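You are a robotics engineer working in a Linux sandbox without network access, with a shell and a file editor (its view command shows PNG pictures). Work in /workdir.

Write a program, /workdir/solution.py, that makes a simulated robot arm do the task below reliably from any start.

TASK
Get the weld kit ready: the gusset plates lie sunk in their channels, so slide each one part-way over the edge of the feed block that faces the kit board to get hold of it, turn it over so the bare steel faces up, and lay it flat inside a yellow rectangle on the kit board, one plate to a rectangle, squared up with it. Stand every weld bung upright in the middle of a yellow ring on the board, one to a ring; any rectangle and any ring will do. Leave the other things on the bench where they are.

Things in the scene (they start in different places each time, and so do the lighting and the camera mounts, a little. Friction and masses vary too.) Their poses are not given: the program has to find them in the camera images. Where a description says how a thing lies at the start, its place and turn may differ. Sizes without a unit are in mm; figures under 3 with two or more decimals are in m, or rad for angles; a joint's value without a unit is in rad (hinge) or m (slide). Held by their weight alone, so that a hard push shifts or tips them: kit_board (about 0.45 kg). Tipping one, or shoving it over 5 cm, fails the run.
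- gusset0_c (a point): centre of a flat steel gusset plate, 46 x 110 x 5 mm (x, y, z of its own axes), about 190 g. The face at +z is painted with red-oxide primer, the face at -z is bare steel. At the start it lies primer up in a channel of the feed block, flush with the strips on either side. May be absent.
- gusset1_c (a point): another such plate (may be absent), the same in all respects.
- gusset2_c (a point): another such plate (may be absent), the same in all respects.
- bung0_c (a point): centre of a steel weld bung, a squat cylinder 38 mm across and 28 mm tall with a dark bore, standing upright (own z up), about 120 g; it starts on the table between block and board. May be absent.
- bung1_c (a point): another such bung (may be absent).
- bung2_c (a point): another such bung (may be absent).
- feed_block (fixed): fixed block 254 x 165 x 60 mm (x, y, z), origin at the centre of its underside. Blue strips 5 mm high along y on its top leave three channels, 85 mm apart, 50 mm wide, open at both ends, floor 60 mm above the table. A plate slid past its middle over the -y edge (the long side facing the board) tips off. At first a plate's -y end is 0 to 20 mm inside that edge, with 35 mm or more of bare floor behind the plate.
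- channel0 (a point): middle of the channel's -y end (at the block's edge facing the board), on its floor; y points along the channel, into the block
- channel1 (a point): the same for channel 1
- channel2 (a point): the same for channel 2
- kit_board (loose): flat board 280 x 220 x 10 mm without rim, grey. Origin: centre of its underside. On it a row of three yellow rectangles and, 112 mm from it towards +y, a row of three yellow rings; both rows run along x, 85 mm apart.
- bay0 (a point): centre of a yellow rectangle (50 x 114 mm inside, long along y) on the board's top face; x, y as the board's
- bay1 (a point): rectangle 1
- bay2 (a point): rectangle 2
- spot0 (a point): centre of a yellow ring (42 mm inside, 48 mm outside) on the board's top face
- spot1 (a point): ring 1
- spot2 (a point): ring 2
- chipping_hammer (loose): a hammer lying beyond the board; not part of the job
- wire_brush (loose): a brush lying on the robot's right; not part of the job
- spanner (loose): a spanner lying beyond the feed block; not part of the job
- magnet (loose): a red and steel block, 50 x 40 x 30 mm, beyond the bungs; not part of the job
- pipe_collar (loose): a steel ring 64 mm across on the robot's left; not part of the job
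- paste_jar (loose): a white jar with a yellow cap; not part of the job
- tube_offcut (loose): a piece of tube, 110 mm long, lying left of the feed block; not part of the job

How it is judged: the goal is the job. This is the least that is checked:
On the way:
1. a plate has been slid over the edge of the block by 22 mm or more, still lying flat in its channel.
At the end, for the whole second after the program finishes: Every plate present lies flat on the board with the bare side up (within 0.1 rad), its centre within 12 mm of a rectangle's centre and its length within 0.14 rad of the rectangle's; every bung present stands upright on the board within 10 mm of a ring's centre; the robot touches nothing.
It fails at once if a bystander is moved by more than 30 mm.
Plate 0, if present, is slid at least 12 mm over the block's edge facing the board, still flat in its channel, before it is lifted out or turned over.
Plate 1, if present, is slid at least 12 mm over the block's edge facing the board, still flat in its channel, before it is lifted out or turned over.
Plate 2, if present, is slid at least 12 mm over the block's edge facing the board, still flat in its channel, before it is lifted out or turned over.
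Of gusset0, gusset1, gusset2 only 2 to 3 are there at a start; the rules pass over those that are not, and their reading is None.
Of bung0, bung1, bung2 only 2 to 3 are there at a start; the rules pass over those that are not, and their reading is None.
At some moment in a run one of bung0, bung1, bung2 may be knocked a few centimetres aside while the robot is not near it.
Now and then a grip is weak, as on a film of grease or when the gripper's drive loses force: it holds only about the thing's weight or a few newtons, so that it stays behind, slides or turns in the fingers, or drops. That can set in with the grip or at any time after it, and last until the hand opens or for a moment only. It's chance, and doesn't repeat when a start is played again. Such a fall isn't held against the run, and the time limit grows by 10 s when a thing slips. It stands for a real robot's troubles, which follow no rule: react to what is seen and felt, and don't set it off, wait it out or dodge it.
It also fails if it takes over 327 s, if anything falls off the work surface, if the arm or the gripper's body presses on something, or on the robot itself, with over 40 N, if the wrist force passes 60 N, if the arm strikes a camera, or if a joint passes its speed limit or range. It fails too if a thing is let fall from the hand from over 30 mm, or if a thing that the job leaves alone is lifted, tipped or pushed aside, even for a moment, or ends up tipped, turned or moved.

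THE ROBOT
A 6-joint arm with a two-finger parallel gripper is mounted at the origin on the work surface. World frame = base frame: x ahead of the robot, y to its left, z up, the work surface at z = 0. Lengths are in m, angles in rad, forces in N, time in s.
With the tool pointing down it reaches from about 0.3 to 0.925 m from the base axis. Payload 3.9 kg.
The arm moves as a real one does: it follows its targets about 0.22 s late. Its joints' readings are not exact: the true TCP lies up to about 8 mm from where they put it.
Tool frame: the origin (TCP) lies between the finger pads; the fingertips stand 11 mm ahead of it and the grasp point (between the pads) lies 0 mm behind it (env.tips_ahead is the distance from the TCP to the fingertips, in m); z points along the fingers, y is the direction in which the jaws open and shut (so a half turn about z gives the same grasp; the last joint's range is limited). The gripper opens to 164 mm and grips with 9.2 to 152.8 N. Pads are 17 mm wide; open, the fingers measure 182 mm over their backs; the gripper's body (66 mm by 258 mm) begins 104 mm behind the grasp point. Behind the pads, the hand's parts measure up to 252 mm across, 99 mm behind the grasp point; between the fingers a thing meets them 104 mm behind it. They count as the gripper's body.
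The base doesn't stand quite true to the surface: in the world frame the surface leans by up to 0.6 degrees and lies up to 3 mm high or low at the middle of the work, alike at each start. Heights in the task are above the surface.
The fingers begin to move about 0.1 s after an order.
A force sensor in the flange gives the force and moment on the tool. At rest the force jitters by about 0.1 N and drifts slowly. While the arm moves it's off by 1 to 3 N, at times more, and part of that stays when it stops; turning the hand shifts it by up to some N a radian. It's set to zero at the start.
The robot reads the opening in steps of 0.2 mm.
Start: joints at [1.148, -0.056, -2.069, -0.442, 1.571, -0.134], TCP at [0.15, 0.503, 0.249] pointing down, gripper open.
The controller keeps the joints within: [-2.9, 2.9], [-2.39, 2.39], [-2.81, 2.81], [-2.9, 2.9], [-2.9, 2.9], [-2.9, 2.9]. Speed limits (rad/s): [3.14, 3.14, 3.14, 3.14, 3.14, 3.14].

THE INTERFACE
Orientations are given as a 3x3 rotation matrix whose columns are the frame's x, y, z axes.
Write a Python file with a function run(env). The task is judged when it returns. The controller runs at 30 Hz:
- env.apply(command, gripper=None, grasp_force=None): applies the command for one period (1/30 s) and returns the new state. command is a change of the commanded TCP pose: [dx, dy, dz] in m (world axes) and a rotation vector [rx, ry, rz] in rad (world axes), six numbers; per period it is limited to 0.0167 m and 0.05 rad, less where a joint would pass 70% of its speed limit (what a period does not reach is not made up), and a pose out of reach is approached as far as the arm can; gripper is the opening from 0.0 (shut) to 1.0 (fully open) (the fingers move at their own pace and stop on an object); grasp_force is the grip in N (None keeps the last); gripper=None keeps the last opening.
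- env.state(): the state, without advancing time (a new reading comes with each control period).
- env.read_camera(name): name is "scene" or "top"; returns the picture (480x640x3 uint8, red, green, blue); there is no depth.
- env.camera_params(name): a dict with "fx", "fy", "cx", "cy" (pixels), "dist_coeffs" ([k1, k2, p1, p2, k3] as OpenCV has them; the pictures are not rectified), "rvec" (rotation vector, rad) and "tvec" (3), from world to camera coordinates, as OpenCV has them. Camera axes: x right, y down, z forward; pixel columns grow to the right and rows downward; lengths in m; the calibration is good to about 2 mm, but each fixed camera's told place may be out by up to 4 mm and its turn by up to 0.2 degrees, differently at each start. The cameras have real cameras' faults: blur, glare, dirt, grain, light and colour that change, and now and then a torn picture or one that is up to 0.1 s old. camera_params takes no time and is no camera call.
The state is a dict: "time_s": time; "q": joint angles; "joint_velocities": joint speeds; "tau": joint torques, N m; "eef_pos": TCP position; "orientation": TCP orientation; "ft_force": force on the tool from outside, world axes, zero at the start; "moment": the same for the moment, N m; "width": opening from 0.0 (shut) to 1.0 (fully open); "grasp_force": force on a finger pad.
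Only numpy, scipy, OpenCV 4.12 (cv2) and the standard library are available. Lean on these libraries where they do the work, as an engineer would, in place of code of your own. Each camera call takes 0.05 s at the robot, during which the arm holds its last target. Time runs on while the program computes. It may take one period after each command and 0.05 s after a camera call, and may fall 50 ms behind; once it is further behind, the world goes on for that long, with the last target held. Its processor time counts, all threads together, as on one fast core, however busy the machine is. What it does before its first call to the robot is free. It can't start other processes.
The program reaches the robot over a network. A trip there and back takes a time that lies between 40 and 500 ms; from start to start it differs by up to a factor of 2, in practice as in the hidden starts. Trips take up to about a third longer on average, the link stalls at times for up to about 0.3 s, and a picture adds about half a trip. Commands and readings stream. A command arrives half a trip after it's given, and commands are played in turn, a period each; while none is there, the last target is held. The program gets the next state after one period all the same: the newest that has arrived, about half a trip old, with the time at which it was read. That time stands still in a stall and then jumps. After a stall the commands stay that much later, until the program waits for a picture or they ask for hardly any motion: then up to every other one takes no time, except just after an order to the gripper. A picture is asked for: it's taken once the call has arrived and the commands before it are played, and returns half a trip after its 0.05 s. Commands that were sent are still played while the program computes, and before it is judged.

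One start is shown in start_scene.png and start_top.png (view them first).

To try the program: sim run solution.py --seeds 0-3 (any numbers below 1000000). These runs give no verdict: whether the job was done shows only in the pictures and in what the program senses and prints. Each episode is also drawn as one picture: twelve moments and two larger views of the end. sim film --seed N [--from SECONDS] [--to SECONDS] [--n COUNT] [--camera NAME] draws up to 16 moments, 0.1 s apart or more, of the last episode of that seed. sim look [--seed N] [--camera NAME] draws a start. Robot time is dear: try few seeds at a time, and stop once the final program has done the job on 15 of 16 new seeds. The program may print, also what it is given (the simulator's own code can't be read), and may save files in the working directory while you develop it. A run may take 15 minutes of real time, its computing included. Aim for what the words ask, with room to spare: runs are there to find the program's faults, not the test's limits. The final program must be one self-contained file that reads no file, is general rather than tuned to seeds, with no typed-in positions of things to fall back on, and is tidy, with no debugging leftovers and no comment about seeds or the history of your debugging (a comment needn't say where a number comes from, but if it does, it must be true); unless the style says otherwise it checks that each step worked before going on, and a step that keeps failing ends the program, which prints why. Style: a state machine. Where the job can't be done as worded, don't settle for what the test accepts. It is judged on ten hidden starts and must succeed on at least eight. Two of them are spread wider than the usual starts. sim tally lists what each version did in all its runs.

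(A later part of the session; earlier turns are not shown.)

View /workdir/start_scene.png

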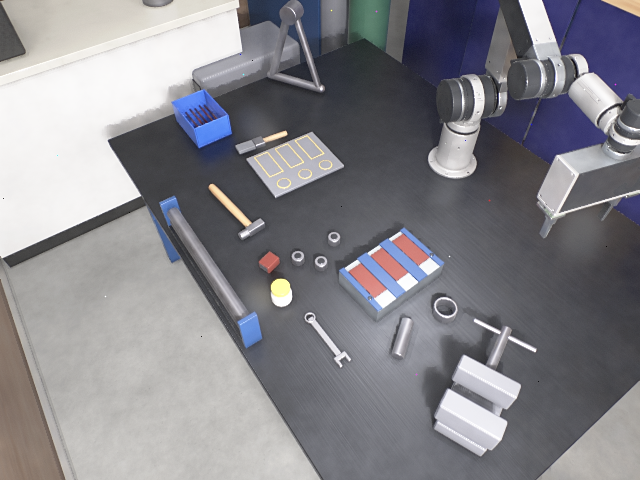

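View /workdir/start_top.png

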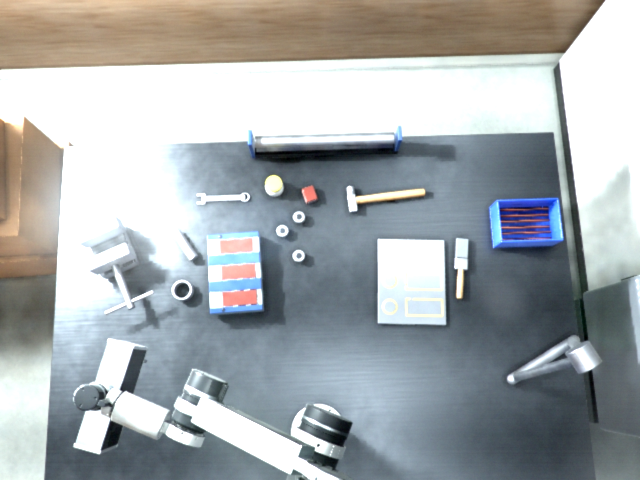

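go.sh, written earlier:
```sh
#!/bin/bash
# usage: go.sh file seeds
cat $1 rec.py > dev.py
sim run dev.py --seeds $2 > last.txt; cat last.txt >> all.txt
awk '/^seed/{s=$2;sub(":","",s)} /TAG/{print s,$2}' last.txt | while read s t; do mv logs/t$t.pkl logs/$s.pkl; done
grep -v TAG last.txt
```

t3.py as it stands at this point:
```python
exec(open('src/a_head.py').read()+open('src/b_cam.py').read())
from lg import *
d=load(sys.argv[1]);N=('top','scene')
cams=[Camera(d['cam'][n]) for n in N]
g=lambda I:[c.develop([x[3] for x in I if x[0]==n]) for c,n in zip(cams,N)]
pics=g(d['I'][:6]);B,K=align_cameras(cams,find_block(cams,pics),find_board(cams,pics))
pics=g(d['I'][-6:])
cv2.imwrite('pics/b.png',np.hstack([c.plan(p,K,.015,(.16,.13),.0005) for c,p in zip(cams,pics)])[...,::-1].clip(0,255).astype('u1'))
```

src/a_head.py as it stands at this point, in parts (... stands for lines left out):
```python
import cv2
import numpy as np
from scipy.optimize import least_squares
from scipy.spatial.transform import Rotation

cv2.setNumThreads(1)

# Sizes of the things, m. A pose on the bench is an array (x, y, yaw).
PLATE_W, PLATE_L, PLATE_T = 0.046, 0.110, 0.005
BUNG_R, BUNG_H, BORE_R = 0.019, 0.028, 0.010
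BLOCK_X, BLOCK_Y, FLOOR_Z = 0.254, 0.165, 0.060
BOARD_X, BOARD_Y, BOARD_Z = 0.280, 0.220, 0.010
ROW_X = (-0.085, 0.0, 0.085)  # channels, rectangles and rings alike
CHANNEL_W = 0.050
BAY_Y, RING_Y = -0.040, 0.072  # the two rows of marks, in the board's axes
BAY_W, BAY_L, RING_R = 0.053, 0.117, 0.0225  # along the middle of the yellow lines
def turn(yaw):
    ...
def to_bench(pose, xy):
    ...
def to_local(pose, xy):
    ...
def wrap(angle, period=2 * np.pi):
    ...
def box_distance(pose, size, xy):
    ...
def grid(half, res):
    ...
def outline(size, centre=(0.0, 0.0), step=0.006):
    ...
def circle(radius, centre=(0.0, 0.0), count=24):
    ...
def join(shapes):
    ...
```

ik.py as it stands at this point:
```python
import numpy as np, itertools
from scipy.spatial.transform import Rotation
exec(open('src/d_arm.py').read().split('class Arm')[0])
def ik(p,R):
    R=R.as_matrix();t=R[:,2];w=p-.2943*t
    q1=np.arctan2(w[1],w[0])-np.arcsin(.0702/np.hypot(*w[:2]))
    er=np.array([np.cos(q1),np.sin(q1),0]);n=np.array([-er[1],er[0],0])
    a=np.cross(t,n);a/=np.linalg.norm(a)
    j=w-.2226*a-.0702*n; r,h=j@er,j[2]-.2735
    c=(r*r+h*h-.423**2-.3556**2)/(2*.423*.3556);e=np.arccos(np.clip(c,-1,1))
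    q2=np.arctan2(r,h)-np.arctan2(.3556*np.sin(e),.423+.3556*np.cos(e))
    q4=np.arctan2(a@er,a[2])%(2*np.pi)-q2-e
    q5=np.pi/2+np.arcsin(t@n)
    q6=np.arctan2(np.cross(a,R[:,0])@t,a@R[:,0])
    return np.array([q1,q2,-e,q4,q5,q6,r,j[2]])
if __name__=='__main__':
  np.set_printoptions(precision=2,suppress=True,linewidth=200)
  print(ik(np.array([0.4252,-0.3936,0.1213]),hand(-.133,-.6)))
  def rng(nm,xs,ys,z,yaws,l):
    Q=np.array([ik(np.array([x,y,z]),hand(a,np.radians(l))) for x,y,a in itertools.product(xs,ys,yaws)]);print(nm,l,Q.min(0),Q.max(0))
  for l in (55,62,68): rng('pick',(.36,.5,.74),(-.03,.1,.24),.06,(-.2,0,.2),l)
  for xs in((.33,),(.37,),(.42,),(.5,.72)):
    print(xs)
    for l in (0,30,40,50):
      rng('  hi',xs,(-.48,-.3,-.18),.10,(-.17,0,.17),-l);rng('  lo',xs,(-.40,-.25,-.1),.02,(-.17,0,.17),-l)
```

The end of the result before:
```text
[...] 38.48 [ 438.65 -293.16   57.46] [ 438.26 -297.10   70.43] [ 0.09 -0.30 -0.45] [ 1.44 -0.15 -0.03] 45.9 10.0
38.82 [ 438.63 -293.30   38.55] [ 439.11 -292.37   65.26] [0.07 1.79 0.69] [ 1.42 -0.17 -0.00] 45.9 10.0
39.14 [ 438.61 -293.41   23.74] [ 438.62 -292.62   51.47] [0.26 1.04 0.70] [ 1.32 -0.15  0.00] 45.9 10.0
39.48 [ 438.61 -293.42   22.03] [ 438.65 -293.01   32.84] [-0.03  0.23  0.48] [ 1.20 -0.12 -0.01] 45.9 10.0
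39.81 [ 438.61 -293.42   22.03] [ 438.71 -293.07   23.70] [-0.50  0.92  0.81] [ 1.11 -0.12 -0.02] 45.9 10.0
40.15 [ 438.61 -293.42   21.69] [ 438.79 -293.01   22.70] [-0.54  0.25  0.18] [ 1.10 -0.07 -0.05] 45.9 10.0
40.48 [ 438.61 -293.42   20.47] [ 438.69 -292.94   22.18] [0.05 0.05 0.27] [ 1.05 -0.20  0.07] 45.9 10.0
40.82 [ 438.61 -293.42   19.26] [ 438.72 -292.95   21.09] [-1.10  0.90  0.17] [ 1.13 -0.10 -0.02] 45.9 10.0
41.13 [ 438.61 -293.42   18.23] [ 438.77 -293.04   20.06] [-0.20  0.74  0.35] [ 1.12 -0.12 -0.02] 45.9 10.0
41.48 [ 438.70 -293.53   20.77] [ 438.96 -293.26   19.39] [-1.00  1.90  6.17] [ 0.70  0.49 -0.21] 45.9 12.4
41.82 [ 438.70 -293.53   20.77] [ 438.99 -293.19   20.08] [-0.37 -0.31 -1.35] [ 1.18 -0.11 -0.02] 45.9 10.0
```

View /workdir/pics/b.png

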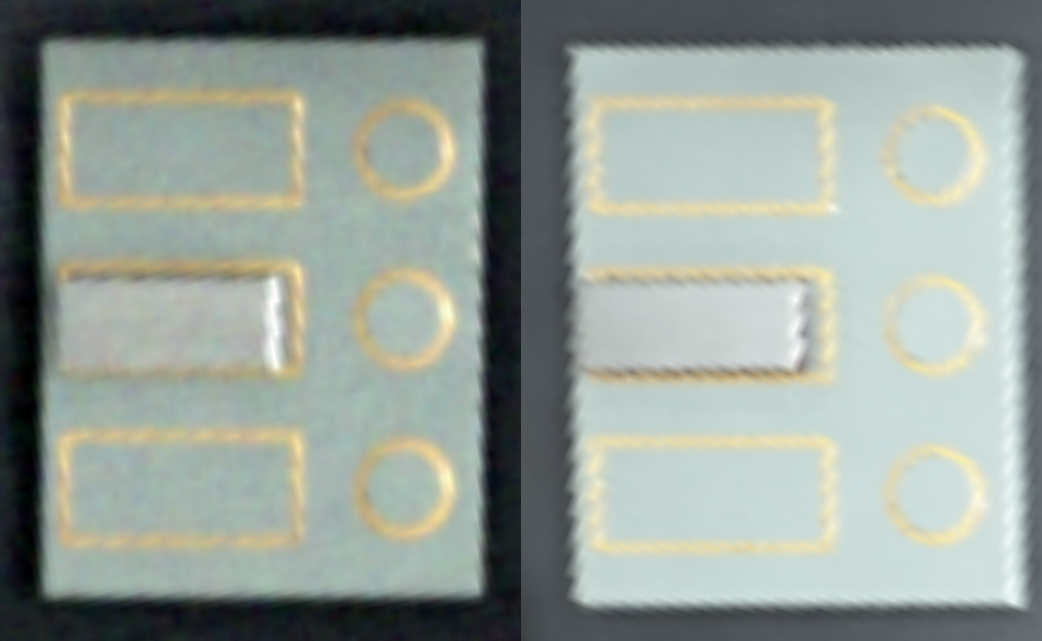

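```bash
cd /workdir; cp src/d_arm.py old_arm.py; sed -i 's#src/d_arm.py#old_arm.py#' ik.py
python3 - <<'E'
s=open('src/a_head.py').read()
s='''"""Weld kit: stand the bungs in the rings, and lay the gusset plates bare side up in the rectangles.

A plate is pushed part-way over the block's edge and gripped there by its two long edges, with the
hand leaning far to one side. Leaning to the other side swings the plate past the vertical. Its free
end is then set on the board, and under a light grip it pivots in the fingers until it lies flat.

Things are located in "bench" coordinates: the frame on which both cameras agree, with the surface
at z = 0. The arm finds its own offset from that frame by feeling for the block and the board.
"""
from dataclasses import dataclass

'''+s.replace("import least_squares","import differential_evolution, least_squares")
open('src/a_head.py','w').write(s)
E
cat > src/c_things.py <<'E'
# ---------------------------------------------------------------- vision: bungs and plates

@dataclass(eq=False)
class Plate:
    pose: np.ndarray
    z: float  # of its centre
    pitch: float = 0.0  # about its own x axis
    primer_up: bool = True
    score: float = 0.0


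def bung_scores(camera, picture, area, half, floor, res):
    """How well each point of a plan matches the top of a bung that stands at the height floor."""
    margin = 0.026 if floor == 0 else 0.016  # on the grey board only the bore stands out
    radius = np.linalg.norm(grid((margin, margin), res), axis=-1)
    steel = (radius > BORE_R) & ((radius < BUNG_R) | (floor > 0))
    template = cv2.GaussianBlur(np.float32(steel), (0, 0), 0.002 / res)
    plan = camera.plan(picture @ GREY, area, floor + BUNG_H, np.add(half, margin), res)
    contrast = cv2.matchTemplate(plan, template, cv2.TM_CCOEFF) / (template.var() * template.size)
    return cv2.matchTemplate(plan, template, cv2.TM_CCOEFF_NORMED) * np.clip(contrast / 20, 0, 1)


def fit_bung(cameras, pictures, xy, floor):
    """The centre of the bung near xy, and its score in each camera."""
    half, res = (0.005, 0.005), 0.0005
    scores = np.array([bung_scores(c, p, np.r_[xy, 0], half, floor, res).ravel() for c, p in zip(cameras, pictures)])
    best = (np.maximum(scores, 0) ** 3).sum(axis=0).argmax()
    return xy + grid(half, res).reshape(-1, 2)[best], scores[:, best]


def floor_under(board, xy):
    return BOARD_Z if box_distance(board, (BOARD_X, BOARD_Y), xy) < 0 else 0.0


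def work_zone(block, board, xy):
    """Which points lie where a bung can be: in front of the block, up to and on the board."""
    x, y = np.moveaxis(to_local(block, xy), -1, 0)
    return ((y < -BLOCK_Y / 2 + 0.03) & (np.abs(x) < 0.40) & (to_local(board, xy)[..., 1] > -BOARD_Y / 2)
            & (box_distance(block, (BLOCK_X, BLOCK_Y), xy) > 0.015))


def find_bungs(cameras, pictures, block, board):
    """Up to three upright bungs as (centre, score), the clearest first."""
    area, half, res = np.r_[(block[:2] + board[:2]) / 2, 0], (0.34, 0.46), 0.002
    points = to_bench(area, grid(half, res))
    rim = box_distance(board, (BOARD_X, BOARD_Y), points)
    score = np.zeros(rim.shape, np.float32)
    for floor, where in ((0.0, rim > -0.005), (BOARD_Z, rim < 0.015)):
        views = np.array([bung_scores(c, p, area, half, floor, res) for c, p in zip(cameras, pictures)])
        score = np.maximum(score, where * (0.7 * views.max(axis=0) + 0.3 * views.min(axis=0)))
    score *= work_zone(block, board, points)
    bungs = []
    while len(bungs) < 3 and score.max() > 0.6:
        xy = points[np.unravel_index(score.argmax(), score.shape)]
        floor = floor_under(board, xy)
        top = grid((0.012, 0.012), 0.004) + xy
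        if primer_share(cameras, pictures, top, floor + BUNG_H) < 0.5:
            bungs.append((fit_bung(cameras, pictures, xy, floor)[0], score.max()))
        score[np.linalg.norm(points - xy, axis=-1) < 0.033] = 0
    return bungs


def find_clutter(cameras, pictures, block, board, bungs):
    """Points covered by the other things on the bench: whatever is brighter than the table about it."""
    area, half, res = np.r_[(block[:2] + board[:2]) / 2, 0], (0.36, 0.52), 0.004
    points = to_bench(area, grid(half, res))
    covered = box_distance(block, (BLOCK_X, BLOCK_Y), points) > 0.015
    covered &= box_distance(board, (BOARD_X, BOARD_Y), points) > 0.008
    for camera, picture in zip(cameras, pictures):
        plan = cv2.blur(camera.plan(picture.max(axis=2), area, 0.025, half, res), (3, 3))
        covered &= (cv2.morphologyEx(plan, cv2.MORPH_TOPHAT, np.ones((21, 21))) > 25) | (plan > 245)
    for xy in bungs:
        covered &= np.linalg.norm(points - xy, axis=-1) > BUNG_R + 0.010
    return points[covered]


def redness(colours):
    """High on primer; low on wood, yellow paint and grey."""
    r, g, b = np.moveaxis(colours, -1, 0)
    return r - np.maximum(g, b) - np.maximum(g - b, 0)


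def primer_share(cameras, pictures, points, z):
    return max(np.mean(redness(c.sample(p, points, z)) > 20) for c, p in zip(cameras, pictures))


def plate_in_channel(cameras, pictures, block, x):
    """The y, in the block's axes, of the centre of the plate in the channel at x, or None."""
    res, half = 0.001, round(PLATE_L / 2 / 0.001)
    area = np.r_[to_bench(block, (x, 0.0)), block[2]]
    z = FLOOR_Z + PLATE_T
    profile = sum((c.plan(p, area, z, (0.016, 0.16), res) @ RED).mean(axis=0) for c, p in zip(cameras, pictures))
    y = (np.convolve(profile, np.ones(2 * half + 1), "same").argmax() - len(profile) // 2) * res
    face = to_bench(area, grid((0.015, 0.045), 0.005) + (0.0, y))
    return y if y > -BLOCK_Y / 2 and primer_share(cameras, pictures, face, z) > 0.85 else None


class PlateFinder:
    """Finds plates, whichever way up, by edges that the pictures of the start did not have."""

    def __init__(self, cameras, pictures, references):
        self.cameras, self.pictures = cameras, pictures
        self.changes = []
        for picture, reference in zip(pictures, references):
            now, then = (cv2.resize(p, (160, 120), interpolation=cv2.INTER_AREA) + 10 for p in (picture, reference))
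            gain = cv2.medianBlur(np.uint8(np.clip(128 * now / then, 0, 255)), 15) / np.float32(128)
            self.changes.append(picture + 10 - (reference + 10) * cv2.resize(gain, picture.shape[1::-1]))
        points, normals = outline((PLATE_W, PLATE_L), step=0.008)
        self.probes = np.vstack([points - 0.003 * normals, points + 0.003 * normals])
        sides = np.float32(normals @ np.array([[1, -1, 0, 0], [0, 0, 1, -1]]) > 0.5)
        self.side_means = sides / sides.sum(axis=0)

    @staticmethod
    def _spread(v, local):
        """Bench points and heights of plate points, for columns v = (x, y, yaw, z, pitch)."""
        x, y, yaw, z, pitch = v[:, :, None]
        across, along = local[:, 0], local[:, 1] * np.cos(pitch)
        c, s = np.cos(yaw), np.sin(yaw)
        return np.stack([x + c * across - s * along, y + s * across + c * along], -1), z + local[:, 1] * np.sin(pitch)

    def _scores(self, v):
        """Per camera and column of v: how clearly all four sides of such a plate show, 0 to 1."""
        xy, z = self._spread(v, self.probes)
        scores = []
        for camera, *layers in zip(self.cameras, self.pictures, self.changes):
            pixels = camera.project(xy, z).astype(np.float32)
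            steps = [np.subtract(*np.hsplit(cv2.remap(p, pixels, None, cv2.INTER_LINEAR), 2)) for p in layers]
            edge = np.sqrt(np.minimum(*[step ** 2 @ GREY for step in steps]))
            scores.append(np.prod(edge / (edge + 15) @ self.side_means + 0.02, axis=1) ** 0.25)
        return np.array(scores)

    def fit(self, plate, play):
        """The best plate within play (x, y, yaw, z, pitch) of a guess."""
        guess = np.r_[plate.pose, plate.z, plate.pitch]
        best = differential_evolution(lambda v: -self._scores(v).mean(axis=0), np.c_[guess - play, guess + play],
                                      x0=guess, popsize=20, maxiter=30, tol=0.002, polish=False,
                                      vectorized=True, updating="deferred", rng=0)
        face = self._spread(best.x[:, None], grid((0.015, 0.045), 0.005).reshape(-1, 2))
        return Plate(best.x[:3], *best.x[3:], primer_share(self.cameras, self.pictures, *face) > 0.5, -best.fun)


E
cat > src/d_arm.py <<'E'
# ---------------------------------------------------------------- the arm

DT = 1 / 30
UP = np.array([0.0, 0.0, 1.0])
OPENING, PAD_W, FINGER_T = 0.164, 0.017, 0.009
FIRM, LIGHT = 45.0, 9.5  # grip forces, N
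SPEED, ACCELERATION, TURN_RATE, JOINT_RATE = 0.42, 1.1, 1.1, 1.5
TOUCH_LEAD, TOUCH_FORCE, BUMP_FORCE = 0.0012, 3.5, 35.0
# Link lengths, fitted to the arm's own joint and TCP readings.
SHOULDER_Z, UPPER_ARM, FOREARM, WRIST_SIDE, WRIST_LINK, HAND_LINK = 0.2735, 0.423, 0.3556, 0.0702, 0.2226, 0.2943
JOINT_LOW = np.array([-2.8, -2.3, -2.73, -2.8, 0.3, -2.8])
JOINT_HIGH = np.array([2.8, 2.3, -0.4, 2.8, 2.8, 2.8])


class Failure(Exception):
    """A step did not work."""


def hand(yaw, lean=0.0):
    """Fingers down, jaws along the x axis of yaw; a positive lean points the fingers towards its y axis."""
    return Rotation.from_euler("xz", [lean, yaw]) * Rotation.from_matrix([[0, 1, 0], [1, 0, 0], [0, 0, -1]])


def joints(pos, rot):
    """Inverse kinematics of one or more poses: the joint angles, and whether all are safely in reach."""
    R = rot.as_matrix().reshape(-1, 3, 3)
    fingers = R[:, :, 2]
    wrist = pos - HAND_LINK * fingers
    distance = np.maximum(np.hypot(wrist[:, 0], wrist[:, 1]), WRIST_SIDE)
    q1 = np.arctan2(wrist[:, 1], wrist[:, 0]) - np.arcsin(WRIST_SIDE / distance)
    out = np.c_[np.cos(q1), np.sin(q1), 0 * q1]
    side = np.cross(UP, out)
    link = np.cross(fingers, side)
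    link /= np.linalg.norm(link, axis=1, keepdims=True)
    knuckle = wrist - WRIST_LINK * link
    r, h = np.vecdot(knuckle, out), knuckle[:, 2] - SHOULDER_Z
    bend = np.arccos(np.clip((r * r + h * h - UPPER_ARM ** 2 - FOREARM ** 2) / (2 * UPPER_ARM * FOREARM), -1, 1))
    q2 = np.arctan2(r, h) - np.arctan2(FOREARM * np.sin(bend), UPPER_ARM + FOREARM * np.cos(bend))
    q4 = wrap(np.arctan2(np.vecdot(link, out), link[:, 2]) - q2 - bend)
    q5 = np.arccos(-np.vecdot(fingers, side))
    q6 = np.arctan2(np.vecdot(np.cross(link, R[:, :, 0]), fingers), np.vecdot(link, R[:, :, 0]))
    q = np.c_[q1, q2, -bend, q4, q5, q6]
    clear = (knuckle[:, 2] > 0.15) & ((r > 0.16) | (h > 0.05))  # of the bench and of the arm's own column
    return q, bool(clear.all() and (q > JOINT_LOW).all() and (q < JOINT_HIGH).all())


def in_reach(*poses):
    return all(joints(*pose)[1] for pose in poses)


class Arm:
    """Motion and gripper steps in the arm's own coordinates; pos and rot are the commanded pose."""

    def __init__(self, env):
        self.env = env
        self.state = env.state()
        self.held = None  # width of the thing in the fingers
        self._sync()

    @property
    def width(self):
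        return self.state["width"] * OPENING

    def _sync(self):
        self.pos = np.array(self.state["eef_pos"])
        self.rot = Rotation.from_matrix(self.state["orientation"])

    def step(self, pos=None, rot=None, **grip):
        pos = self.pos if pos is None else pos
        rot = self.rot if rot is None else rot
        self.state = self.env.apply(np.r_[pos - self.pos, (rot * self.rot.inv()).as_rotvec()], **grip)
        self.pos, self.rot = pos, rot
        if self.held and self.width < self.held - 0.012:
            self.held = None
            raise Failure("the part slipped out of the fingers")

    def wait(self, seconds):
        for _ in range(round(seconds / DT)):
            self.step()

    def mean(self, key, count=6):
        readings = []
        for _ in range(count):
            self.step()
            readings.append(self.state[key])
        return np.mean(readings, axis=0)

    def settle(self):
        """Wait for the arm to come to rest, and count further commands from where it stands."""
        self.wait(0.4)
        for _ in range(60):
            arrived = np.linalg.norm(self.state["eef_pos"] - self.pos) < 0.002
            if arrived and np.abs(self.state["joint_velocities"]).max() < 0.006:
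                break
            self.step()
        self._sync()

    def move(self, pos, rot=None, speed=SPEED, swing=False):
        """Command a straight move, or a swing about the base. The arm is still on its way on return."""
        rot = self.rot if rot is None else rot
        start, facing = self.pos, self.rot
        yaws = [np.arctan2(*r.apply([0, 1, 0])[1::-1]) for r in (facing, rot)]
        spin = wrap(yaws[1] + np.pi / 2) - wrap(yaws[0] + np.pi / 2)  # the way round that the last joint allows
        tilt = (Rotation.from_rotvec(-spin * UP) * rot * facing.inv()).as_rotvec()

        def path(s):
            points = start + np.outer(s, pos - start)
            if swing:
                a, b = complex(*start[:2]), complex(*pos[:2])
                arc = a * (b / a) ** s
                points[:, 0], points[:, 1] = arc.real, arc.imag
            turned = Rotation.from_rotvec(np.outer(s, spin * UP)) * Rotation.from_rotvec(np.outer(s, tilt))
            return points, turned * facing

        points, rots = path(np.linspace(0, 1, 21))
        length = 20 * np.linalg.norm(np.diff(points, axis=0), axis=1).max()
        angle = np.hypot(spin, np.linalg.norm(tilt))
        sweep = 20 * np.abs(wrap(np.diff(joints(points, rots)[0], axis=0))).max()
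        ramps = max(length / ACCELERATION, angle / 3.0, 0.005)
        cruise = max(length / speed, angle / TURN_RATE, sweep / JOINT_RATE, np.sqrt(ramps))
        rate = np.convolve(np.ones(int(cruise / DT) + 1), np.ones(int(ramps / cruise / DT) + 2))
        for point, facing_now in zip(*path(np.cumsum(rate) / rate.sum())):
            self.step(point, facing_now)
            if np.linalg.norm(self.state["ft_force"]) > BUMP_FORCE and self.state["ft_force"] @ (pos - start) < 0:
                for back in np.linspace(self.pos, self.state["eef_pos"], 6)[1:]:
                    self.step(back)
                raise Failure("the hand ran into something")

    def rise(self, z, speed=SPEED):
        if z > self.pos[2]:
            self.move(np.r_[self.pos[:2], z], speed=speed)

    def touch_down(self, distance):
        """Feel downwards and rest just above the contact; returns the TCP's height at the contact.

        The command never leads the reading by more than TOUCH_LEAD, which bounds the force however
        late the readings come.
        """
        self.settle()
        idle, lowest = self.mean("ft_force", 3)[2], self.pos[2] - distance
        for _ in range(round((2.0 + distance / 0.0012) / DT)):
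            z = self.state["eef_pos"][2]
            if self.state["ft_force"][2] - idle > TOUCH_FORCE:
                self.step(np.r_[self.pos[:2], z + 0.0006])
                return z
            if z < lowest:
                break
            self.step(self.pos - UP * np.clip(self.pos[2] - z + TOUCH_LEAD, 0, 0.006 * DT))
        raise Failure("felt no surface where one should be")

    def jaws(self, width, force=LIGHT, wait=True):
        """Order an opening and wait until the fingers have reached it or stopped on something."""
        self.step(gripper=width / OPENING, grasp_force=force)
        since, last = self.state["time_s"] + 0.5, self.width
        for _ in range(90 if wait else 0):
            self.step()
            if abs(self.width - last) > 0.0005:
                since, last = self.state["time_s"], self.width
            if abs(self.width - width) < 0.001 or self.state["time_s"] > since + 0.2:
                break

    def grasp(self, width):
        self.jaws(0.0, LIGHT)
        if abs(self.width - width) > 0.004:
            raise Failure(f"the fingers closed to {1e3 * self.width:.0f} mm, not {1e3 * width:.0f} mm")
        self.held = width

    def release(self, width):
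        """Ease the grip, so that the part slides the last bit, then open."""
        held, self.held = self.width, None
        for opening in np.linspace(held - 0.001, held + 0.001, 12):
            self.jaws(max(opening, 0.0), wait=False)
        self.jaws(width)


E
cat > src/e_job.py <<'E'
# ---------------------------------------------------------------- the job

CAMERAS = ("top", "scene")
TRAVEL_Z = 0.125
OVERHANG = 0.040  # how far a plate is slid over the block's edge
STUB = 0.021  # from the grip to the plate's near end
GRIP_AHEAD = 0.003  # from the TCP to that grip, along the fingers
CREEP = 0.008  # how far the plate works its way out of the fingers as it pivots
BUNG_TIPS = 0.007  # height of the fingertips above the foot of a gripped bung
BUNG_OPEN, PLATE_OPEN = 0.056, 0.064
BUNG_GOOD, PLATE_GOOD, NEAR_ENOUGH = 0.002, 0.0025, 0.006
MAX_TOUCH_UPS, MAX_FAILURES = 2, 4
TOUCH_UP_UNTIL, START_UNTIL = 270.0, 305.0  # s


class Frame:
    """Bench to arm coordinates: an offset that varies linearly over the work."""

    def __init__(self, block, board):
        self.block, self.board = block[:2], board[:2]
        self.at_block, self.more_at_board = np.zeros(2), np.zeros(2)
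        self.touches = []
        self.plane = np.zeros(3)

    def add_touch(self, xy, offset):
        """Refit the plane of height offsets to all touches, preferring a small slope."""
        self.touches.append(np.r_[xy - self.block, 1.0, offset])
        rows = np.vstack(self.touches + [0.04 * np.eye(2, 4)])
        self.plane = np.linalg.lstsq(rows[:, :3], rows[:, 3])[0]

    def __call__(self, xy, z):
        span = self.board - self.block
        share = np.clip((xy - self.block) @ span / (span @ span), 0, 1)
        return np.r_[xy + self.at_block + share * self.more_at_board, z + self.plane @ np.r_[xy - self.block, 1]]


@dataclass
class Transfer:
    """A move of a part that is gripped from above. The poses hold the yaw of the hand."""
    width: float
    source: np.ndarray
    source_z: float
    target: np.ndarray
    target_z: float
    lean: float = 0.0
    plate: Plate = None


class Job:
    """The state machine. Each state is a method that returns the next one, or None at the end."""

    def __init__(self, env):
        self.env, self.arm, self.tips = env, Arm(env), env.tips_ahead
        self.park = (self.arm.pos, self.arm.rot)
        self.cameras = [Camera(env.camera_params(name)) for name in CAMERAS]
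        self.references = self.block = self.board = self.frame = self.clutter = None
        self.bung_count = self.plate_count = 0
        self.bungs = []  # centres
        self.channels = {}  # x of a channel: y of the plate in it
        self.plates = []  # the plates outside the channels
        self.channel = self.bay = self.transfer = None  # the work in hand
        self.last_bung = None  # where the last one was set down
        self.touch_ups, self.failures = Counter(), Counter()

    def run(self):
        state = self.locate
        while state:
            try:
                following = state()
                self.failures[state] = 0
            except Failure as failure:
                self.failures[state] += 1
                self.say(f"{state.__name__} failed: {failure}")
                if self.failures[state] >= MAX_FAILURES:
                    self.say(f"giving up: {state.__name__} keeps failing")
                    return
                following = self.recover
            state = following

    # ------------------------------------------------------------ helpers

    def say(self, text):
        print(f"{self.env.state()['time_s']:6.1f} s  {text}")

    def look(self, frames, names=CAMERAS):
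        shots = [[self.env.read_camera(name) for name in names] for _ in range(frames)]
        return [self.cameras[CAMERAS.index(name)].develop(series) for name, series in zip(names, zip(*shots))]

    def on_block(self, x, y, z):
        return self.frame(to_bench(self.block, (x, y)), z)

    def mark(self, x, y):
        return np.r_[to_bench(self.board, (x, y)), self.board[2]]

    def tip_depth(self, lean):
        """How far the lowest edge of the fingertips lies below the TCP."""
        return self.tips * np.cos(lean) + PAD_W / 2 * abs(np.sin(lean))

    def travel(self, pos, rot, opening=None):
        """Go up clear of everything, and over to above pos."""
        self.arm.rise(TRAVEL_Z)
        if opening is not None:
            self.arm.jaws(opening, wait=False)
        self.arm.move(np.r_[pos[:2], max(pos[2], TRAVEL_Z)], rot, swing=True)

    def descend(self, pos, rot=None):
        self.arm.wait(0.15)
        self.arm.move(pos, rot, speed=0.15)

    def feel_surface(self, xy, z, rot, doubt, lean=0.0):
        """Touch a surface of known height with shut fingers, and learn the arm's offset there."""
        above = self.frame(xy, z + self.tip_depth(lean) + doubt)
        self.travel(above, rot, 0.0)
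        self.descend(above)
        self.frame.add_touch(xy, self.arm.touch_down(2.5 * doubt) - self.tip_depth(lean) - z)

    def feel_wall(self):
        """Open the jaws until a finger's back meets the block; returns that point in the block's axes."""
        arm = self.arm
        arm.settle()
        idle = arm.mean("ft_force", 3)
        arm.jaws(0.09)
        if arm.width > 0.085:
            raise Failure("felt no side of the block")
        axis = arm.rot.apply([0, 1, 0])
        side = np.sign((arm.state["ft_force"] - idle) @ -axis)
        contact = arm.state["eef_pos"] + side * axis * (arm.width / 2 + FINGER_T)
        arm.jaws(0.0)
        return to_local(self.block, contact[:2]), side

    def clearance(self, points, own, floor):
        """Distance from points to the nearest thing that rises above floor, but for the part at own."""
        gaps = [box_distance(self.block, (BLOCK_X, BLOCK_Y), points)]
        gaps += [np.linalg.norm(points - b, axis=1) - BUNG_R for b in self.bungs if np.linalg.norm(b - own) > 0.005]
        gaps += [box_distance(p.pose, (PLATE_W, PLATE_L), points) for p in self.plates
                 if np.linalg.norm(p.pose[:2] - own) > 0.005 and p.z > floor]
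        if len(self.clutter):
            gaps.append(cdist(points, self.clutter).min(axis=1))
        if floor < BOARD_Z:
            gaps.append(box_distance(self.board, (BOARD_X, BOARD_Y), points))
        return np.min(gaps)

    def edge_grip(self, xy, z, yaw, lean):
        """The hand's pose that has the grip on a plate's edges at a bench point."""
        rot = hand(yaw, lean)
        return self.frame(xy, z) - rot.apply([0, 0, GRIP_AHEAD]), rot

    def pick_up_pose(self, channel, overhang=OVERHANG):
        xy = to_bench(self.block, (channel, -BLOCK_Y / 2 - overhang + STUB))
        poses = (self.edge_grip(xy, FLOOR_Z + PLATE_T / 2, self.block[2], lean) for lean in (1.08, 1.16, 1.0))
        return next((pose for pose in poses if in_reach(pose)), None)

    def lay_down_path(self, bay):
        """A shallow glide that drags the plate's free end onto the board, then straight down."""
        span = PLATE_L - STUB + CREEP
        steps = ((0.005, 0.115, 0.85), (0.060, 0.084, 0.8), (span, 0.060, 0.68), (span, 0.014, 0.45))
        return [self.edge_grip(to_bench(self.board, (bay, BAY_Y - PLATE_L / 2 + y)), BOARD_Z + z, self.board[2], -lean)
                for y, z, lean in steps]

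    def reaches(self, pose, z, lean):
        return in_reach(*[(self.frame(pose[:2], height), hand(pose[2], lean)) for height in (z + self.tips, TRAVEL_Z)])

    # ------------------------------------------------------------ planning

    def plan_bung(self, xy, ring):
        """Choose the jaws' directions with the most room at both ends, and a lean that is in reach."""
        fingers = np.array([(s * (BUNG_OPEN / 2 + t), w * PAD_W / 2) for s in (-1, 1) for t in (0, FINGER_T)
                            for w in (-1, 1)])
        target = self.mark(ring, RING_Y)[:2]
        # Only along the jaws does a bung show the arm's offset, so their direction alternates.
        liked = self.board[2] - (np.pi / 2 if ring else 0.0)

        def best(spot, lean):
            floor = floor_under(self.board, spot)
            poses = [np.r_[spot, yaw] for yaw in self.board[2] + np.arange(-10, 4) * np.pi / 12]
            rated = [(min(self.clearance(to_bench(pose, fingers), xy, floor), 0.015) - 0.002 * abs(pose[2] - liked), pose)
                     for pose in poses if self.reaches(pose, floor, lean)]
            return max(rated, key=lambda r: r[0], default=(-1.0, None))

        for lean in (0.0, 0.2, -0.2, 0.4, -0.4):
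            (room_here, source), (room_there, goal) = best(xy, lean), best(target, lean)
            if min(room_here, room_there) > -0.003:
                self.transfer = Transfer(2 * BUNG_R, source, floor_under(self.board, xy), goal, BOARD_Z, lean)
                return self.pick_bung
        raise Failure("no way to get the fingers round a bung")

    def plan_plate(self, plate, target, target_z):
        """Plan to move a plate as it lies; either end may lead."""
        options = []
        for lean, a, b in product((0.0, 0.2, -0.2, 0.4, -0.4, 0.6, -0.6), (0, -np.pi), (0, -np.pi)):
            source = np.r_[plate.pose[:2], wrap(plate.pose[2], np.pi) + a]
            goal = target + (0, 0, b)
            floor = plate.z - PLATE_T / 2
            if self.reaches(source, floor, lean) and self.reaches(goal, target_z, lean):
                cost = 10 * abs(lean) + abs(goal[2] - source[2]) + 0.3 * abs(goal[2])
                options.append((cost, Transfer(PLATE_W, source, floor, goal, target_z, lean, plate)))
        if not options:
            raise Failure("a plate is out of reach")
        self.transfer = min(options, key=lambda option: option[0])[1]
        return self.pick_plate

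    def plan_return(self, plate):
        """Plan to put a plate, primer up, into an empty channel from which it can be turned over."""
        empty = [x for x in ROW_X if x not in self.channels and self.pick_up_pose(x)]
        if not empty:
            raise Failure("no empty channel within reach")
        centre = to_bench(self.block, (min(empty, key=abs), (PLATE_L - BLOCK_Y) / 2))
        return self.plan_plate(plate, np.r_[centre, self.block[2]], FLOOR_Z)

    def plate_error(self, plate, bay):
        """How far the plate's worst edge is from its place in the rectangle."""
        dx, dy = np.abs(to_local(self.mark(bay, BAY_Y), plate.pose[:2]))
        skew = abs(wrap(plate.pose[2] - self.board[2], np.pi))
        return max(dx + skew * PLATE_L / 2, dy + skew * PLATE_W / 2)

    def assign(self, centres, row):
        """The mark (its x) for each part: the one it is on or by, or else a free one far from the base."""
        distance = cdist(np.reshape(centres, (-1, 2)), [self.mark(x, row)[:2] for x in ROW_X])
        cost = np.minimum(distance, 0.06) + 0.01 * distance - 0.02 * np.array(ROW_X)
        return [ROW_X[i] for i in linear_sum_assignment(cost)[1]]

    # ------------------------------------------------------------ states: seeing and deciding

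    def locate(self):
        pictures = self.references = self.look(3)
        blocks, boards = find_block(self.cameras, pictures), find_board(self.cameras, pictures)
        if max(q for _, q in blocks) < 0.6 or max(q for _, q in boards) < 0.45:
            raise Failure("cannot make out the block and the board")
        self.block, self.board = align_cameras(self.cameras, blocks, boards)
        self.read_scene(pictures)
        if self.bung_count < 2 or self.plate_count < 2:
            raise Failure(f"found only {self.plate_count} plates and {self.bung_count} bungs")
        self.clutter = find_clutter(self.cameras, pictures, self.block, self.board, self.bungs)
        self.say(f"found {self.plate_count} plates and {self.bung_count} bungs")
        return self.calibrate

    def calibrate(self):
        """Feel a channel's floor and wall, the block's front and the board's top."""
        self.frame = Frame(self.block, self.board)
        yaw = self.block[2]
        bare_from = {x: self.channels.get(x, -PLATE_L / 2) + PLATE_L / 2 for x in ROW_X[1:]}
        x = min(bare_from, key=bare_from.get)
        self.feel_surface(to_bench(self.block, (x, bare_from[x] + 0.026)), FLOOR_Z, hand(yaw), 0.013)
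        wall, side = self.feel_wall()
        dx = wall[0] - (x + side * CHANNEL_W / 2)

        front = self.on_block(STRIPS[2][0] + dx, -BLOCK_Y / 2 - 0.03, FLOOR_Z)
        self.travel(front, hand(yaw - np.pi / 2))
        self.descend(front)
        dy = self.feel_wall()[0][1] + BLOCK_Y / 2
        if np.hypot(dx, dy) > 0.022:
            raise Failure("the block is not felt where it is seen")
        self.frame.at_block = turn(yaw) @ (dx, dy)

        self.feel_surface(self.mark(ROW_X[2] / 2, BAY_Y)[:2], BOARD_Z, hand(self.board[2]), 0.009)
        self.calibrated = True
        print("DBG cal", self.frame.at_block, self.frame.touches)
        return self.decide

    def read_scene(self, pictures):
        seen = find_bungs(self.cameras, pictures, self.block, self.board)
        self.bung_count = max(self.bung_count, sum(score > 0.75 for _, score in seen))
        self.bungs = [xy for xy, _ in seen[:self.bung_count]]
        found = {x: plate_in_channel(self.cameras, pictures, self.block, x) for x in ROW_X}
        self.channels = {x: y for x, y in found.items() if y is not None}
        self.plate_count = max(self.plate_count, len(self.channels))
        if len(self.channels) < self.plate_count:
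            finder = PlateFinder(self.cameras, pictures, self.references)
            self.plates = [finder.fit(p, (0.012, 0.025, 0.15, 0, 0)) for p in self.plates]
        print("DBG bungs", [(np.round(1e3 * to_local(self.board, xy), 1).tolist(), round(float(s), 2)) for xy, s in seen],
              "plates", [(np.round(1e3 * to_local(self.board, p.pose[:2]), 1).tolist(), round(float(p.pose[2] - self.board[2]), 3), round(float(p.z), 3), bool(p.primer_up), round(float(p.score), 2)) for p in self.plates], list(self.channels))

    def survey(self):
        """Move out of both cameras' way and see how things stand."""
        self.travel(*self.park)
        self.arm.wait(0.1)
        pictures = self.look(3)
        poses, quality = zip(*find_board(self.cameras, pictures, self.board))
        if max(quality) < 0.45:
            poses, quality = zip(*find_board(self.cameras, pictures))
        if max(quality) < 0.45:
            raise Failure("cannot make out the board")
        print("DBG board moved", 1e3 * (np.average(poses, axis=0, weights=np.power(quality, 4)) - self.board), self.env.state()["time_s"])
        self.board = np.average(poses, axis=0, weights=np.power(quality, 4))
        self.read_scene(pictures)

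        aim, self.last_bung = self.last_bung, None
        for xy in self.bungs if aim is not None else ():
            if np.linalg.norm(xy - aim[:2]) < 0.008:
                self.frame.more_at_board -= 0.8 * turn(aim[2])[:, 0] * to_local(aim, xy)[0]
        return self.decide

    def decide(self):
        """Choose the next piece of work: bungs, stray plates, plates in channels, then touching up."""
        now = self.env.state()["time_s"]
        bungs = [(np.linalg.norm(xy - self.mark(ring, RING_Y)[:2]), xy, ring)
                 for xy, ring in zip(self.bungs, self.assign(self.bungs, RING_Y))]
        bays = self.assign([plate.pose[:2] for plate in self.plates], BAY_Y)
        plates = [(self.plate_error(plate, bay), plate, bay) for plate, bay in zip(self.plates, bays)]

        for error, plate, bay in plates:
            if plate.primer_up:
                return self.plan_return(plate)
            if error > NEAR_ENOUGH:
                return self.plan_plate(plate, self.mark(bay, BAY_Y), BOARD_Z)
        for error, xy, ring in sorted(bungs, key=lambda bung: bung[0]):
            if error > NEAR_ENOUGH:
                return self.plan_bung(xy, ring)
        if self.channels:
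            return self.plan_turn_over(bays)

        if now < TOUCH_UP_UNTIL:
            for error, plate, bay in plates:
                if error > PLATE_GOOD and self.touch_ups[bay, BAY_Y] < MAX_TOUCH_UPS:
                    self.touch_ups[bay, BAY_Y] += 1
                    return self.plan_plate(plate, self.mark(bay, BAY_Y), BOARD_Z)
            for error, xy, ring in bungs:
                if error > BUNG_GOOD and self.touch_ups[ring, RING_Y] < MAX_TOUCH_UPS:
                    self.touch_ups[ring, RING_Y] += 1
                    return self.plan_bung(xy, ring)
        if len(bungs) < self.bung_count or len(plates) < self.plate_count:
            raise Failure(f"only {len(plates)} of {self.plate_count} plates and "
                          f"{len(bungs)} of {self.bung_count} upright bungs are to be seen")
        self.say(f"kit ready: {len(plates)} plates within {1e3 * max(p[0] for p in plates):.1f} mm "
                 f"and {len(bungs)} bungs within {1e3 * max(b[0] for b in bungs):.1f} mm of their places")
        return None

    def plan_turn_over(self, taken):
        """Choose channel and rectangle. Where the arm is too cramped to lean, a plate is moved flat."""
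        free = [x for x in reversed(ROW_X) if x not in taken]
        roomy = [x for x in reversed(ROW_X) if in_reach(*self.lay_down_path(x))]
        if not roomy:
            raise Failure("no rectangle is within reach of the leaning hand")
        self.bay = next((x for x in free if x in roomy), None)
        if self.bay is None:
            return self.plan_plate(self.plates[taken.index(roomy[-1])], self.mark(free[0], BAY_Y), BOARD_Z)
        self.channel = max(self.channels, key=lambda x: (self.pick_up_pose(x) is not None, x))
        if self.pick_up_pose(self.channel) is None:
            centre = to_bench(self.block, (self.channel, self.channels[self.channel]))
            return self.plan_return(Plate(np.r_[centre, self.block[2]], FLOOR_Z + PLATE_T / 2))
        return self.slide

    def recover(self):
        """Set down whatever is still held, get clear, and start again from what is seen."""
        arm = self.arm
        arm.settle()
        if arm.held:
            arm.jaws(0.0, LIGHT)
            arm.touch_down(arm.pos[2])
        if arm.state["grasp_force"] > 2.0:
            arm.release(arm.width + 0.012)
        if self.calibrated:
            return self.survey
        return self.locate if self.clutter is None else self.calibrate

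    # ------------------------------------------------------------ states: turning a plate over

    def slide(self):
        """Push the plate from behind until it stands out by OVERHANG."""
        arm, x = self.arm, self.channel
        rear, goal = self.channels[x] + PLATE_L / 2, PLATE_L - BLOCK_Y / 2 - OVERHANG
        if rear > goal + 0.004:
            start, end = rear + PAD_W / 2 + 0.008, goal + PAD_W / 2
            self.feel_surface(to_bench(self.block, (x, start)), FLOOR_Z, hand(self.block[2]), 0.004)
            arm.move(arm.pos + 0.0006 * UP)
            arm.wait(0.2)
            arm.move(arm.pos + self.on_block(x, end, 0) - self.on_block(x, start, 0), speed=0.06)
            arm.settle()
            arm.move(self.on_block(x, end + 0.005, FLOOR_Z + 0.025))
            self.channels[x] = goal - PLATE_L / 2
        return self.grip_edges

    def grip_edges(self):
        """Check the overhang, grip the plate's edges there, and feel whether the whole plate comes up."""
        arm = self.arm
        y = self.channels[self.channel]
        pos, rot = self.pick_up_pose(self.channel, (PLATE_L - BLOCK_Y) / 2 - y)
        arm.rise(pos[2] + 0.045)
        arm.jaws(PLATE_OPEN, wait=False)
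        arm.move(pos + 0.045 * UP, rot, swing=True)
        arm.wait(0.2)
        seen = plate_in_channel(self.cameras[1:], self.look(1, CAMERAS[1:]), self.block, self.channel)
        print("DBG overhang", y, seen)
        if seen is not None and abs(seen - y) > 0.008:
            raise Failure("the plate has not slid to where it can be gripped")
        arm.move(pos, speed=0.12)
        for attempt in range(3):
            arm.settle()
            idle = arm.mean("moment")
            arm.grasp(PLATE_W)
            arm.jaws(0.0, FIRM, wait=False)
            arm.wait(0.2)
            arm.move(pos + 0.010 * UP, speed=0.08)
            arm.settle()
            load = abs((arm.mean("moment") - idle) @ rot.apply([0, 1, 0]))
            print("DBG load", load, arm.state["grasp_force"])
            if load > 0.36 or (load > 0.2 and attempt == 2):
                return self.turn_over
            self.say("the plate sags in the fingers: gripping it again")
            arm.jaws(0.0, LIGHT, wait=False)
            arm.wait(0.2)
            arm.move(pos, speed=0.03)
            arm.wait(0.3)
            arm.release(PLATE_OPEN)
        raise Failure("the plate stays behind")

    def turn_over(self):
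        """Carry the plate to the board, swinging it past the vertical on the way."""
        arm = self.arm
        pos, rot = self.lay_down_path(self.bay)[0]
        arm.rise(pos[2] + 0.025)
        arm.move(pos + 0.03 * UP, rot, swing=True)
        return self.lay_down

    def lay_down(self):
        arm = self.arm
        arm.jaws(0.0, LIGHT, wait=False)
        for pos, rot in self.lay_down_path(self.bay):
            arm.move(pos, rot, speed=0.07)
        arm.touch_down(0.010)
        arm.release(PLATE_OPEN)
        self.plates.append(Plate(self.mark(self.bay, BAY_Y), BOARD_Z + PLATE_T / 2, primer_up=False))
        return self.survey

    # ------------------------------------------------------------ states: moving a part from above

    def pick_bung(self):
        """Look once more from close by, as the bung may have been knocked aside, and grip it."""
        arm, job = self.arm, self.transfer
        xy = job.source[:2]
        pos = self.frame(xy, job.source_z + BUNG_TIPS + self.tip_depth(job.lean))
        self.travel(pos, hand(job.source[2], job.lean), BUNG_OPEN)
        arm.wait(0.3)
        for _ in range(3):
            seen, (score,) = fit_bung(self.cameras[1:], self.look(1, CAMERAS[1:]), xy, job.source_z)
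            print("DBG hover", 1e3 * (seen - xy), score, job.source[2], job.lean)
            if score > 0.55 and np.linalg.norm(seen - xy) < 0.0045:
                break
        else:
            if not self.failures[self.pick_bung]:  # else a survey has just confirmed it, and the hand hides it
                raise Failure("the bung is no longer seen where it stood")
        arm.move(pos, speed=0.15)
        arm.settle()
        arm.grasp(job.width)
        return self.carry

    def pick_plate(self):
        """Grip a plate across its middle, with the fingertips just above what it lies on."""
        arm, job = self.arm, self.transfer
        above = self.frame(job.source[:2], job.source_z + self.tip_depth(job.lean) + PLATE_T + 0.002)
        self.travel(above, hand(job.source[2], job.lean), PLATE_OPEN)
        self.descend(above)
        arm.touch_down(0.015)
        arm.wait(0.3)
        arm.grasp(job.width)
        return self.carry

    def carry(self):
        """Carry the part over its place, no higher than the things on the way demand."""
        arm, job = self.arm, self.transfer
        grip = arm.pos[2] - self.frame(job.source[:2], job.source_z)[2]
        way = np.linspace(job.source[:2], job.target[:2], 30)
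        small = np.linalg.norm(way[0] - way[-1]) < 0.02 and (not job.plate or abs(job.source[2] - job.target[2]) < 0.2)
        free = self.clearance(way, way[0], BOARD_Z) > (0.07 if job.plate else 0.04)
        z = max(job.source_z, job.target_z) + (0.008 if small else 0.014)
        if not (small or free):
            z = max(z, 0.08 if job.plate else 0.05)
        arm.jaws(0.0, FIRM, wait=False)
        arm.wait(0.15)
        arm.rise(self.frame(way[0], z + grip)[2], speed=0.15)
        arm.wait(0.25)
        arm.move(self.frame(way[-1], z + grip), hand(job.target[2], job.lean), speed=0.22)
        arm.jaws(0.0, LIGHT, wait=False)
        self.descend(self.frame(way[-1], job.target_z + grip + 0.003))
        return self.set_down

    def set_down(self):
        job = self.transfer
        self.arm.touch_down(0.012)
        self.arm.release(job.width + 0.014)
        if job.plate:
            job.plate.pose, job.plate.z, job.plate.pitch = job.target, job.target_z + PLATE_T / 2, 0.0
        else:
            self.last_bung = job.target
        return self.survey


def run(env):
    Job(env).run()
E
sed -i 's/^from dataclasses import dataclass/from collections import Counter\nfrom dataclasses import dataclass\nfrom itertools import product/; s/differential_evolution, least_squares/differential_evolution, least_squares, linear_sum_assignment\nfrom scipy.spatial.distance import cdist/' src/a_head.py
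sed -i 's/^        self.bung_count = self.plate_count = 0/        self.calibrated = False\n&/' src/e_job.py
cat > mk.sh <<'E'
cat src/a_head.py src/b_cam.py src/c_things.py src/d_arm.py src/e_job.py > x.py
E
sh mk.sh; time ./go.sh x.py 1-2
```

```text
seed 1: stopped at 28.47 s: the force at the wrist passed 60 N (28.47 s, 0.38 s of it while the program computed)
  peaks (forces smoothed over 0.04 s; joint_speed as a share of its limit): {'wrist_N': 61.05, 'joint_speed': 0.45}
  printed:
    DBG bungs [([-69.5, 160.3], 0.92), ([7.9, 164.8], 0.9), ([207.9, 128.7], 0.9)] plates [] [-0.085, 0.085]
       1.9 s  found 2 plates and 3 bungs
    DBG cal [ 0.0092 -0.0055] [array([-0.0028,  0.0258,  1.    , -0.0055]), array([-0.0322, -0.3563,  1.    , -0.0049])]
    DBG hover [1.  0.5] 0.8942942 -0.2887768628275402 0.0
seed 2: stopped at 347.01 s: out of time (347.01 s, 3.34 s of it while the program computed)
  peaks (forces smoothed over 0.04 s; joint_speed as a share of its limit): {'wrist_N': 33.25, 'joint_speed': 0.47}
  printed:
    Traceback (most recent call last):
      File "/workdir/dev.py", line 1033, in run
        try: _run(r)
             ~~~~^^^
      File "/workdir/dev.py", line 1017, in run
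        Job(env).run()
        ~~~~~~~~~~~~^^
      File "/workdir/dev.py", line 597, in run
        following = state()
      File "/workdir/dev.py", line 803, in survey
        self.travel(*self.park)
        ~~~~~~~~~~~^^^^^^^^^^^^
      File "/workdir/dev.py", line 632, in travel
        self.arm.move(np.r_[pos[:2], max(pos[2], TRAVEL_Z)], rot, swing=True)
        ~~~~~~~~~~~~~^^^^^^^^^^^^^^^^^^^^^^^^^^^^^^^^^^^^^^^^^^^^^^^^^^^^^^^^
      File "/workdir/dev.py", line 475, in move
        self.step(point, facing_now)
        ~~~~~~~~~^^^^^^^^^^^^^^^^^^^
      File "/workdir/dev.py", line 423, in step
        self.state = self.env.apply(np.r_[pos - self.pos, (rot * self.rot.inv()).as_rotvec()], **grip)
                     ~~~~~~~~~~~~~~^^^^^^^^^^^^^^^^^^^^^^^^^^^^^^^^^^^^^^^^^^^^^^^^^^^^^^^^^^^^^^^^^^^
      File "/workdir/dev.py", line 1023, in apply
        st=s.e.apply(c,gripper=gripper,grasp_force=grasp_force); s.S.append((np.array(c),gripper,grasp_force,st)); return st
    Over: ended
    
    During handling of the above exception, another exception occurred:
    
    Traceback (most recent call last):
      File "/workdir/dev.py", line 1035, in run
        finally: _pk.dump({'cam':cam,'S':r.S,'I':r.I},open('logs/t%s.pkl'%tag,'wb'))
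                 ~~~~~~~~^^^^^^^^^^^^^^^^^^^^^^^^^^^^^^^^^^^^^^^^^^^^^^^^^^^^^^^^^^^
    OSError: [Errno 27] File too large
    DBG bungs [([146.6, 209.2], 0.92), ([-77.3, 351.2], 0.92), ([102.8, 347.6], 0.91)] plates [] [-0.085, 0.0, 0.085]
       2.0 s  found 3 plates and 3 bungs
    DBG cal [ 0.0004 -0.0056] [array([ 0.0067,  0.0677,  1.    , -0.0057]), array([-0.0882, -0.524 ,  1.    , -0.0045])]
    DBG hover [1. 1.] 0.915949 -1.7038523988247813 0.0
    DBG board moved [ 0.4657 -0.4538  0.9339] 42.0833
    DBG bungs [([-77.8, 351.9], 0.92), ([102.9, 347.7], 0.92), ([85.4, 68.9], 0.89)] plates [] [-0.085, 0.0, 0.085]
    DBG hover [0.5 0. ] 0.9316107 -1.7029185196569103 0.0
    DBG board moved [0.0539 0.0271 0.0759] 58.25
    DBG bungs [([-84.6, 69.5], 0.9), ([85.4, 68.9], 0.89), ([72.5, 375.4], 0.79)] plates [] [-0.085, 0.0, 0.085]
    DBG hover [1.5 2.5] 0.51386565 -0.13204633207701014 0.0
    DBG hover [1.5 2.5] 0.51752996 -0.13204633207701014 0.0
    DBG hover [1.5 2.5] 0.51048774 -0.13204633207701014 0.0
      61.5 s  pick_bung failed: the bung is no longer seen where it stood
    DBG board moved [-0.0151 -0.0395  0.0475] 66.05
    DBG bungs [([85.4, 68.9], 0.89), ([-84.6, 69.6], 0.89), ([72.5, 375.4], 0.79)] plates [] [-0.085, 0.0, 0.085]
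    DBG hover [1.5 2.5] 0.5124275 -0.13199885099785216 0.0
    DBG hover [1.5 2.5] 0.5173131 -0.13199885099785216 0.0
    DBG hover [1.5 2.5] 0.515461 -0.13199885099785216 0.0
    DBG board moved [-0.0328 -0.0352 -0.0854] 82.4
    DBG bungs [([-84.6, 69.6], 0.89), ([85.4, 69.5], 0.89), ([3.9, 71.7], 0.88)] plates [] [-0.085, 0.0, 0.085]
    DBG overhang -0.0675 -0.066
    DBG load 0.5630312351067569 44.99925255775452
    DBG board moved [ 0.2673 -0.2425 -2.0476] 111.125
    DBG bungs [([-84.4, 69.6], 0.9), ([85.6, 69.3], 0.88), ([3.6, 71.9], 0.87)] plates [([89.8, -31.5], 0.024, 0.013, False, 0.62)] [-0.085, 0.0]
    DBG board moved [ 8.2686 -2.0571 16.5102] 129.1583
    DBG bungs [([86.5, 69.4], 0.91), ([-83.7, 69.4], 0.9), ([4.2, 71.2], 0.9)] plates [([80.1, -39.5], 0.003, 0.013, False, 0.63)] [-0.085, 0.0]
    DBG overhang -0.0675 -0.066
    DBG load 0.409018034433849 44.99612510204315
    DBG board moved [ 0.1239 -0.2062  0.5341] 157.6917
    DBG bungs [([86.4, 69.4], 0.92), ([-83.7, 69.1], 0.89), ([4.1, 71.3], 0.88)] plates [([79.9, -39.5], 0.002, 0.013, False, 0.63), ([0.3, -32.4], 0.02, 0.013, False, 0.68)] [-0.085]
    DBG board moved [ 3.3462 -0.358   5.2794] 175.3917
    DBG bungs [([87.0, 69.7], 0.91), ([4.8, 72.0], 0.88), ([-83.0, 69.2], 0.88)] plates [([80.6, -39.4], -0.022, 0.013, False, 0.62), ([-6.2, -41.0], -0.006, 0.013, False, 0.67)] [-0.085]
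    DBG board moved [ 7.3625 -0.2586 23.2528] 192.9167
    DBG bungs [([87.8, 69.7], 0.9), ([5.3, 71.9], 0.89), ([-82.8, 68.6], 0.88)] plates [([82.1, -39.2], 0.015, 0.013, False, 0.63), ([-4.4, -38.0], 0.01, 0.013, False, 0.64)] [-0.085]
    DBG overhang -0.0675 -0.066
    DBG load 0.07041216402670195 4.565794765949249
     206.2 s  the plate sags in the fingers: gripping it again
    DBG load 0.42224292071050495 44.99638617038727
    DBG board moved [ 0.0151 -0.027   0.8153] 226.8333
    DBG bungs [([87.8, 69.7], 0.9), ([5.4, 71.4], 0.89), ([-82.7, 68.7], 0.88)] plates [([82.0, -39.4], 0.014, 0.013, False, 0.63), ([-4.2, -38.1], 0.009, 0.013, False, 0.65), ([-83.0, -34.8], 0.014, 0.013, False, 0.7)] []
    DBG board moved [ 7.4054 -1.8684 18.5617] 244.8917
    DBG bungs [([-82.1, 68.6], 0.89), ([88.8, 69.4], 0.87), ([5.9, 71.7], 0.87)] plates [([80.2, -40.0], -0.002, 0.013, False, 0.62), ([-4.5, -40.3], -0.016, 0.013, False, 0.65), ([-85.8, -39.9], 0.013, 0.013, False, 0.68)] []
    DBG board moved [ 8.1412 -1.9008 20.8721] 263.15
    DBG bungs [([-81.1, 68.2], 0.9), ([89.1, 69.5], 0.89), ([6.9, 71.5], 0.89)] plates [([80.2, -40.4], -0.01, 0.013, False, 0.61), ([-1.6, -39.6], -0.002, 0.013, False, 0.67), ([-84.4, -35.6], -0.007, 0.013, False, 0.68)] []
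    DBG hover [-0.5  0.5] 0.8914619 -0.04830625051545743 0.0
    DBG board moved [ 0.0291 -0.0513  0.1327] 278.075
    DBG bungs [([-81.1, 68.3], 0.9), ([89.1, 69.5], 0.89), ([0.8, 72.2], 0.88)] plates [([79.7, -49.7], 0.001, 0.013, False, 0.61), ([-1.7, -39.5], -0.002, 0.013, False, 0.67), ([-84.7, -40.1], -0.003, 0.013, False, 0.68)] []
    DBG board moved [ 3.1683 -1.0148 12.2873] 296.0917
    DBG bungs [([89.8, 69.9], 0.89), ([-80.3, 68.3], 0.89), ([1.1, 72.2], 0.88)] plates [([79.9, -30.4], -0.032, 0.013, False, 0.62), ([-1.0, -39.9], 0.007, 0.013, False, 0.68), ([-83.8, -36.0], -0.003, 0.013, False, 0.68)] []
    DBG board moved [ 8.3811 -1.6052 14.3077] 314.2833
    DBG bungs [([91.0, 69.9], 0.9), ([2.5, 72.0], 0.89), ([-79.5, 67.7], 0.88)] plates [([79.7, -38.8], 0.014, 0.013, False, 0.59), ([0.4, -39.7], 0.02, 0.013, False, 0.66), ([-82.9, -37.1], 0.012, 0.013, False, 0.66)] []
    DBG board moved [ 8.0979 -1.4548 20.6434] 332.5583
    DBG bungs [([3.4, 71.6], 0.89), ([91.4, 69.7], 0.89), ([-78.6, 67.6], 0.87)] plates [([79.1, -50.3], -0.018, 0.013, False, 0.63), ([0.8, -40.2], 0.011, 0.013, False, 0.66), ([-81.3, -36.9], 0.017, 0.013, False, 0.64)] []
seed 1 drawn, picture: /workdir/pics/film_29_1.png
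seed 2 drawn, picture: /workdir/pics/film_29_2.png
2 run

real	7m18.082s
user	0m0.093s
sys	0m0.023s
```

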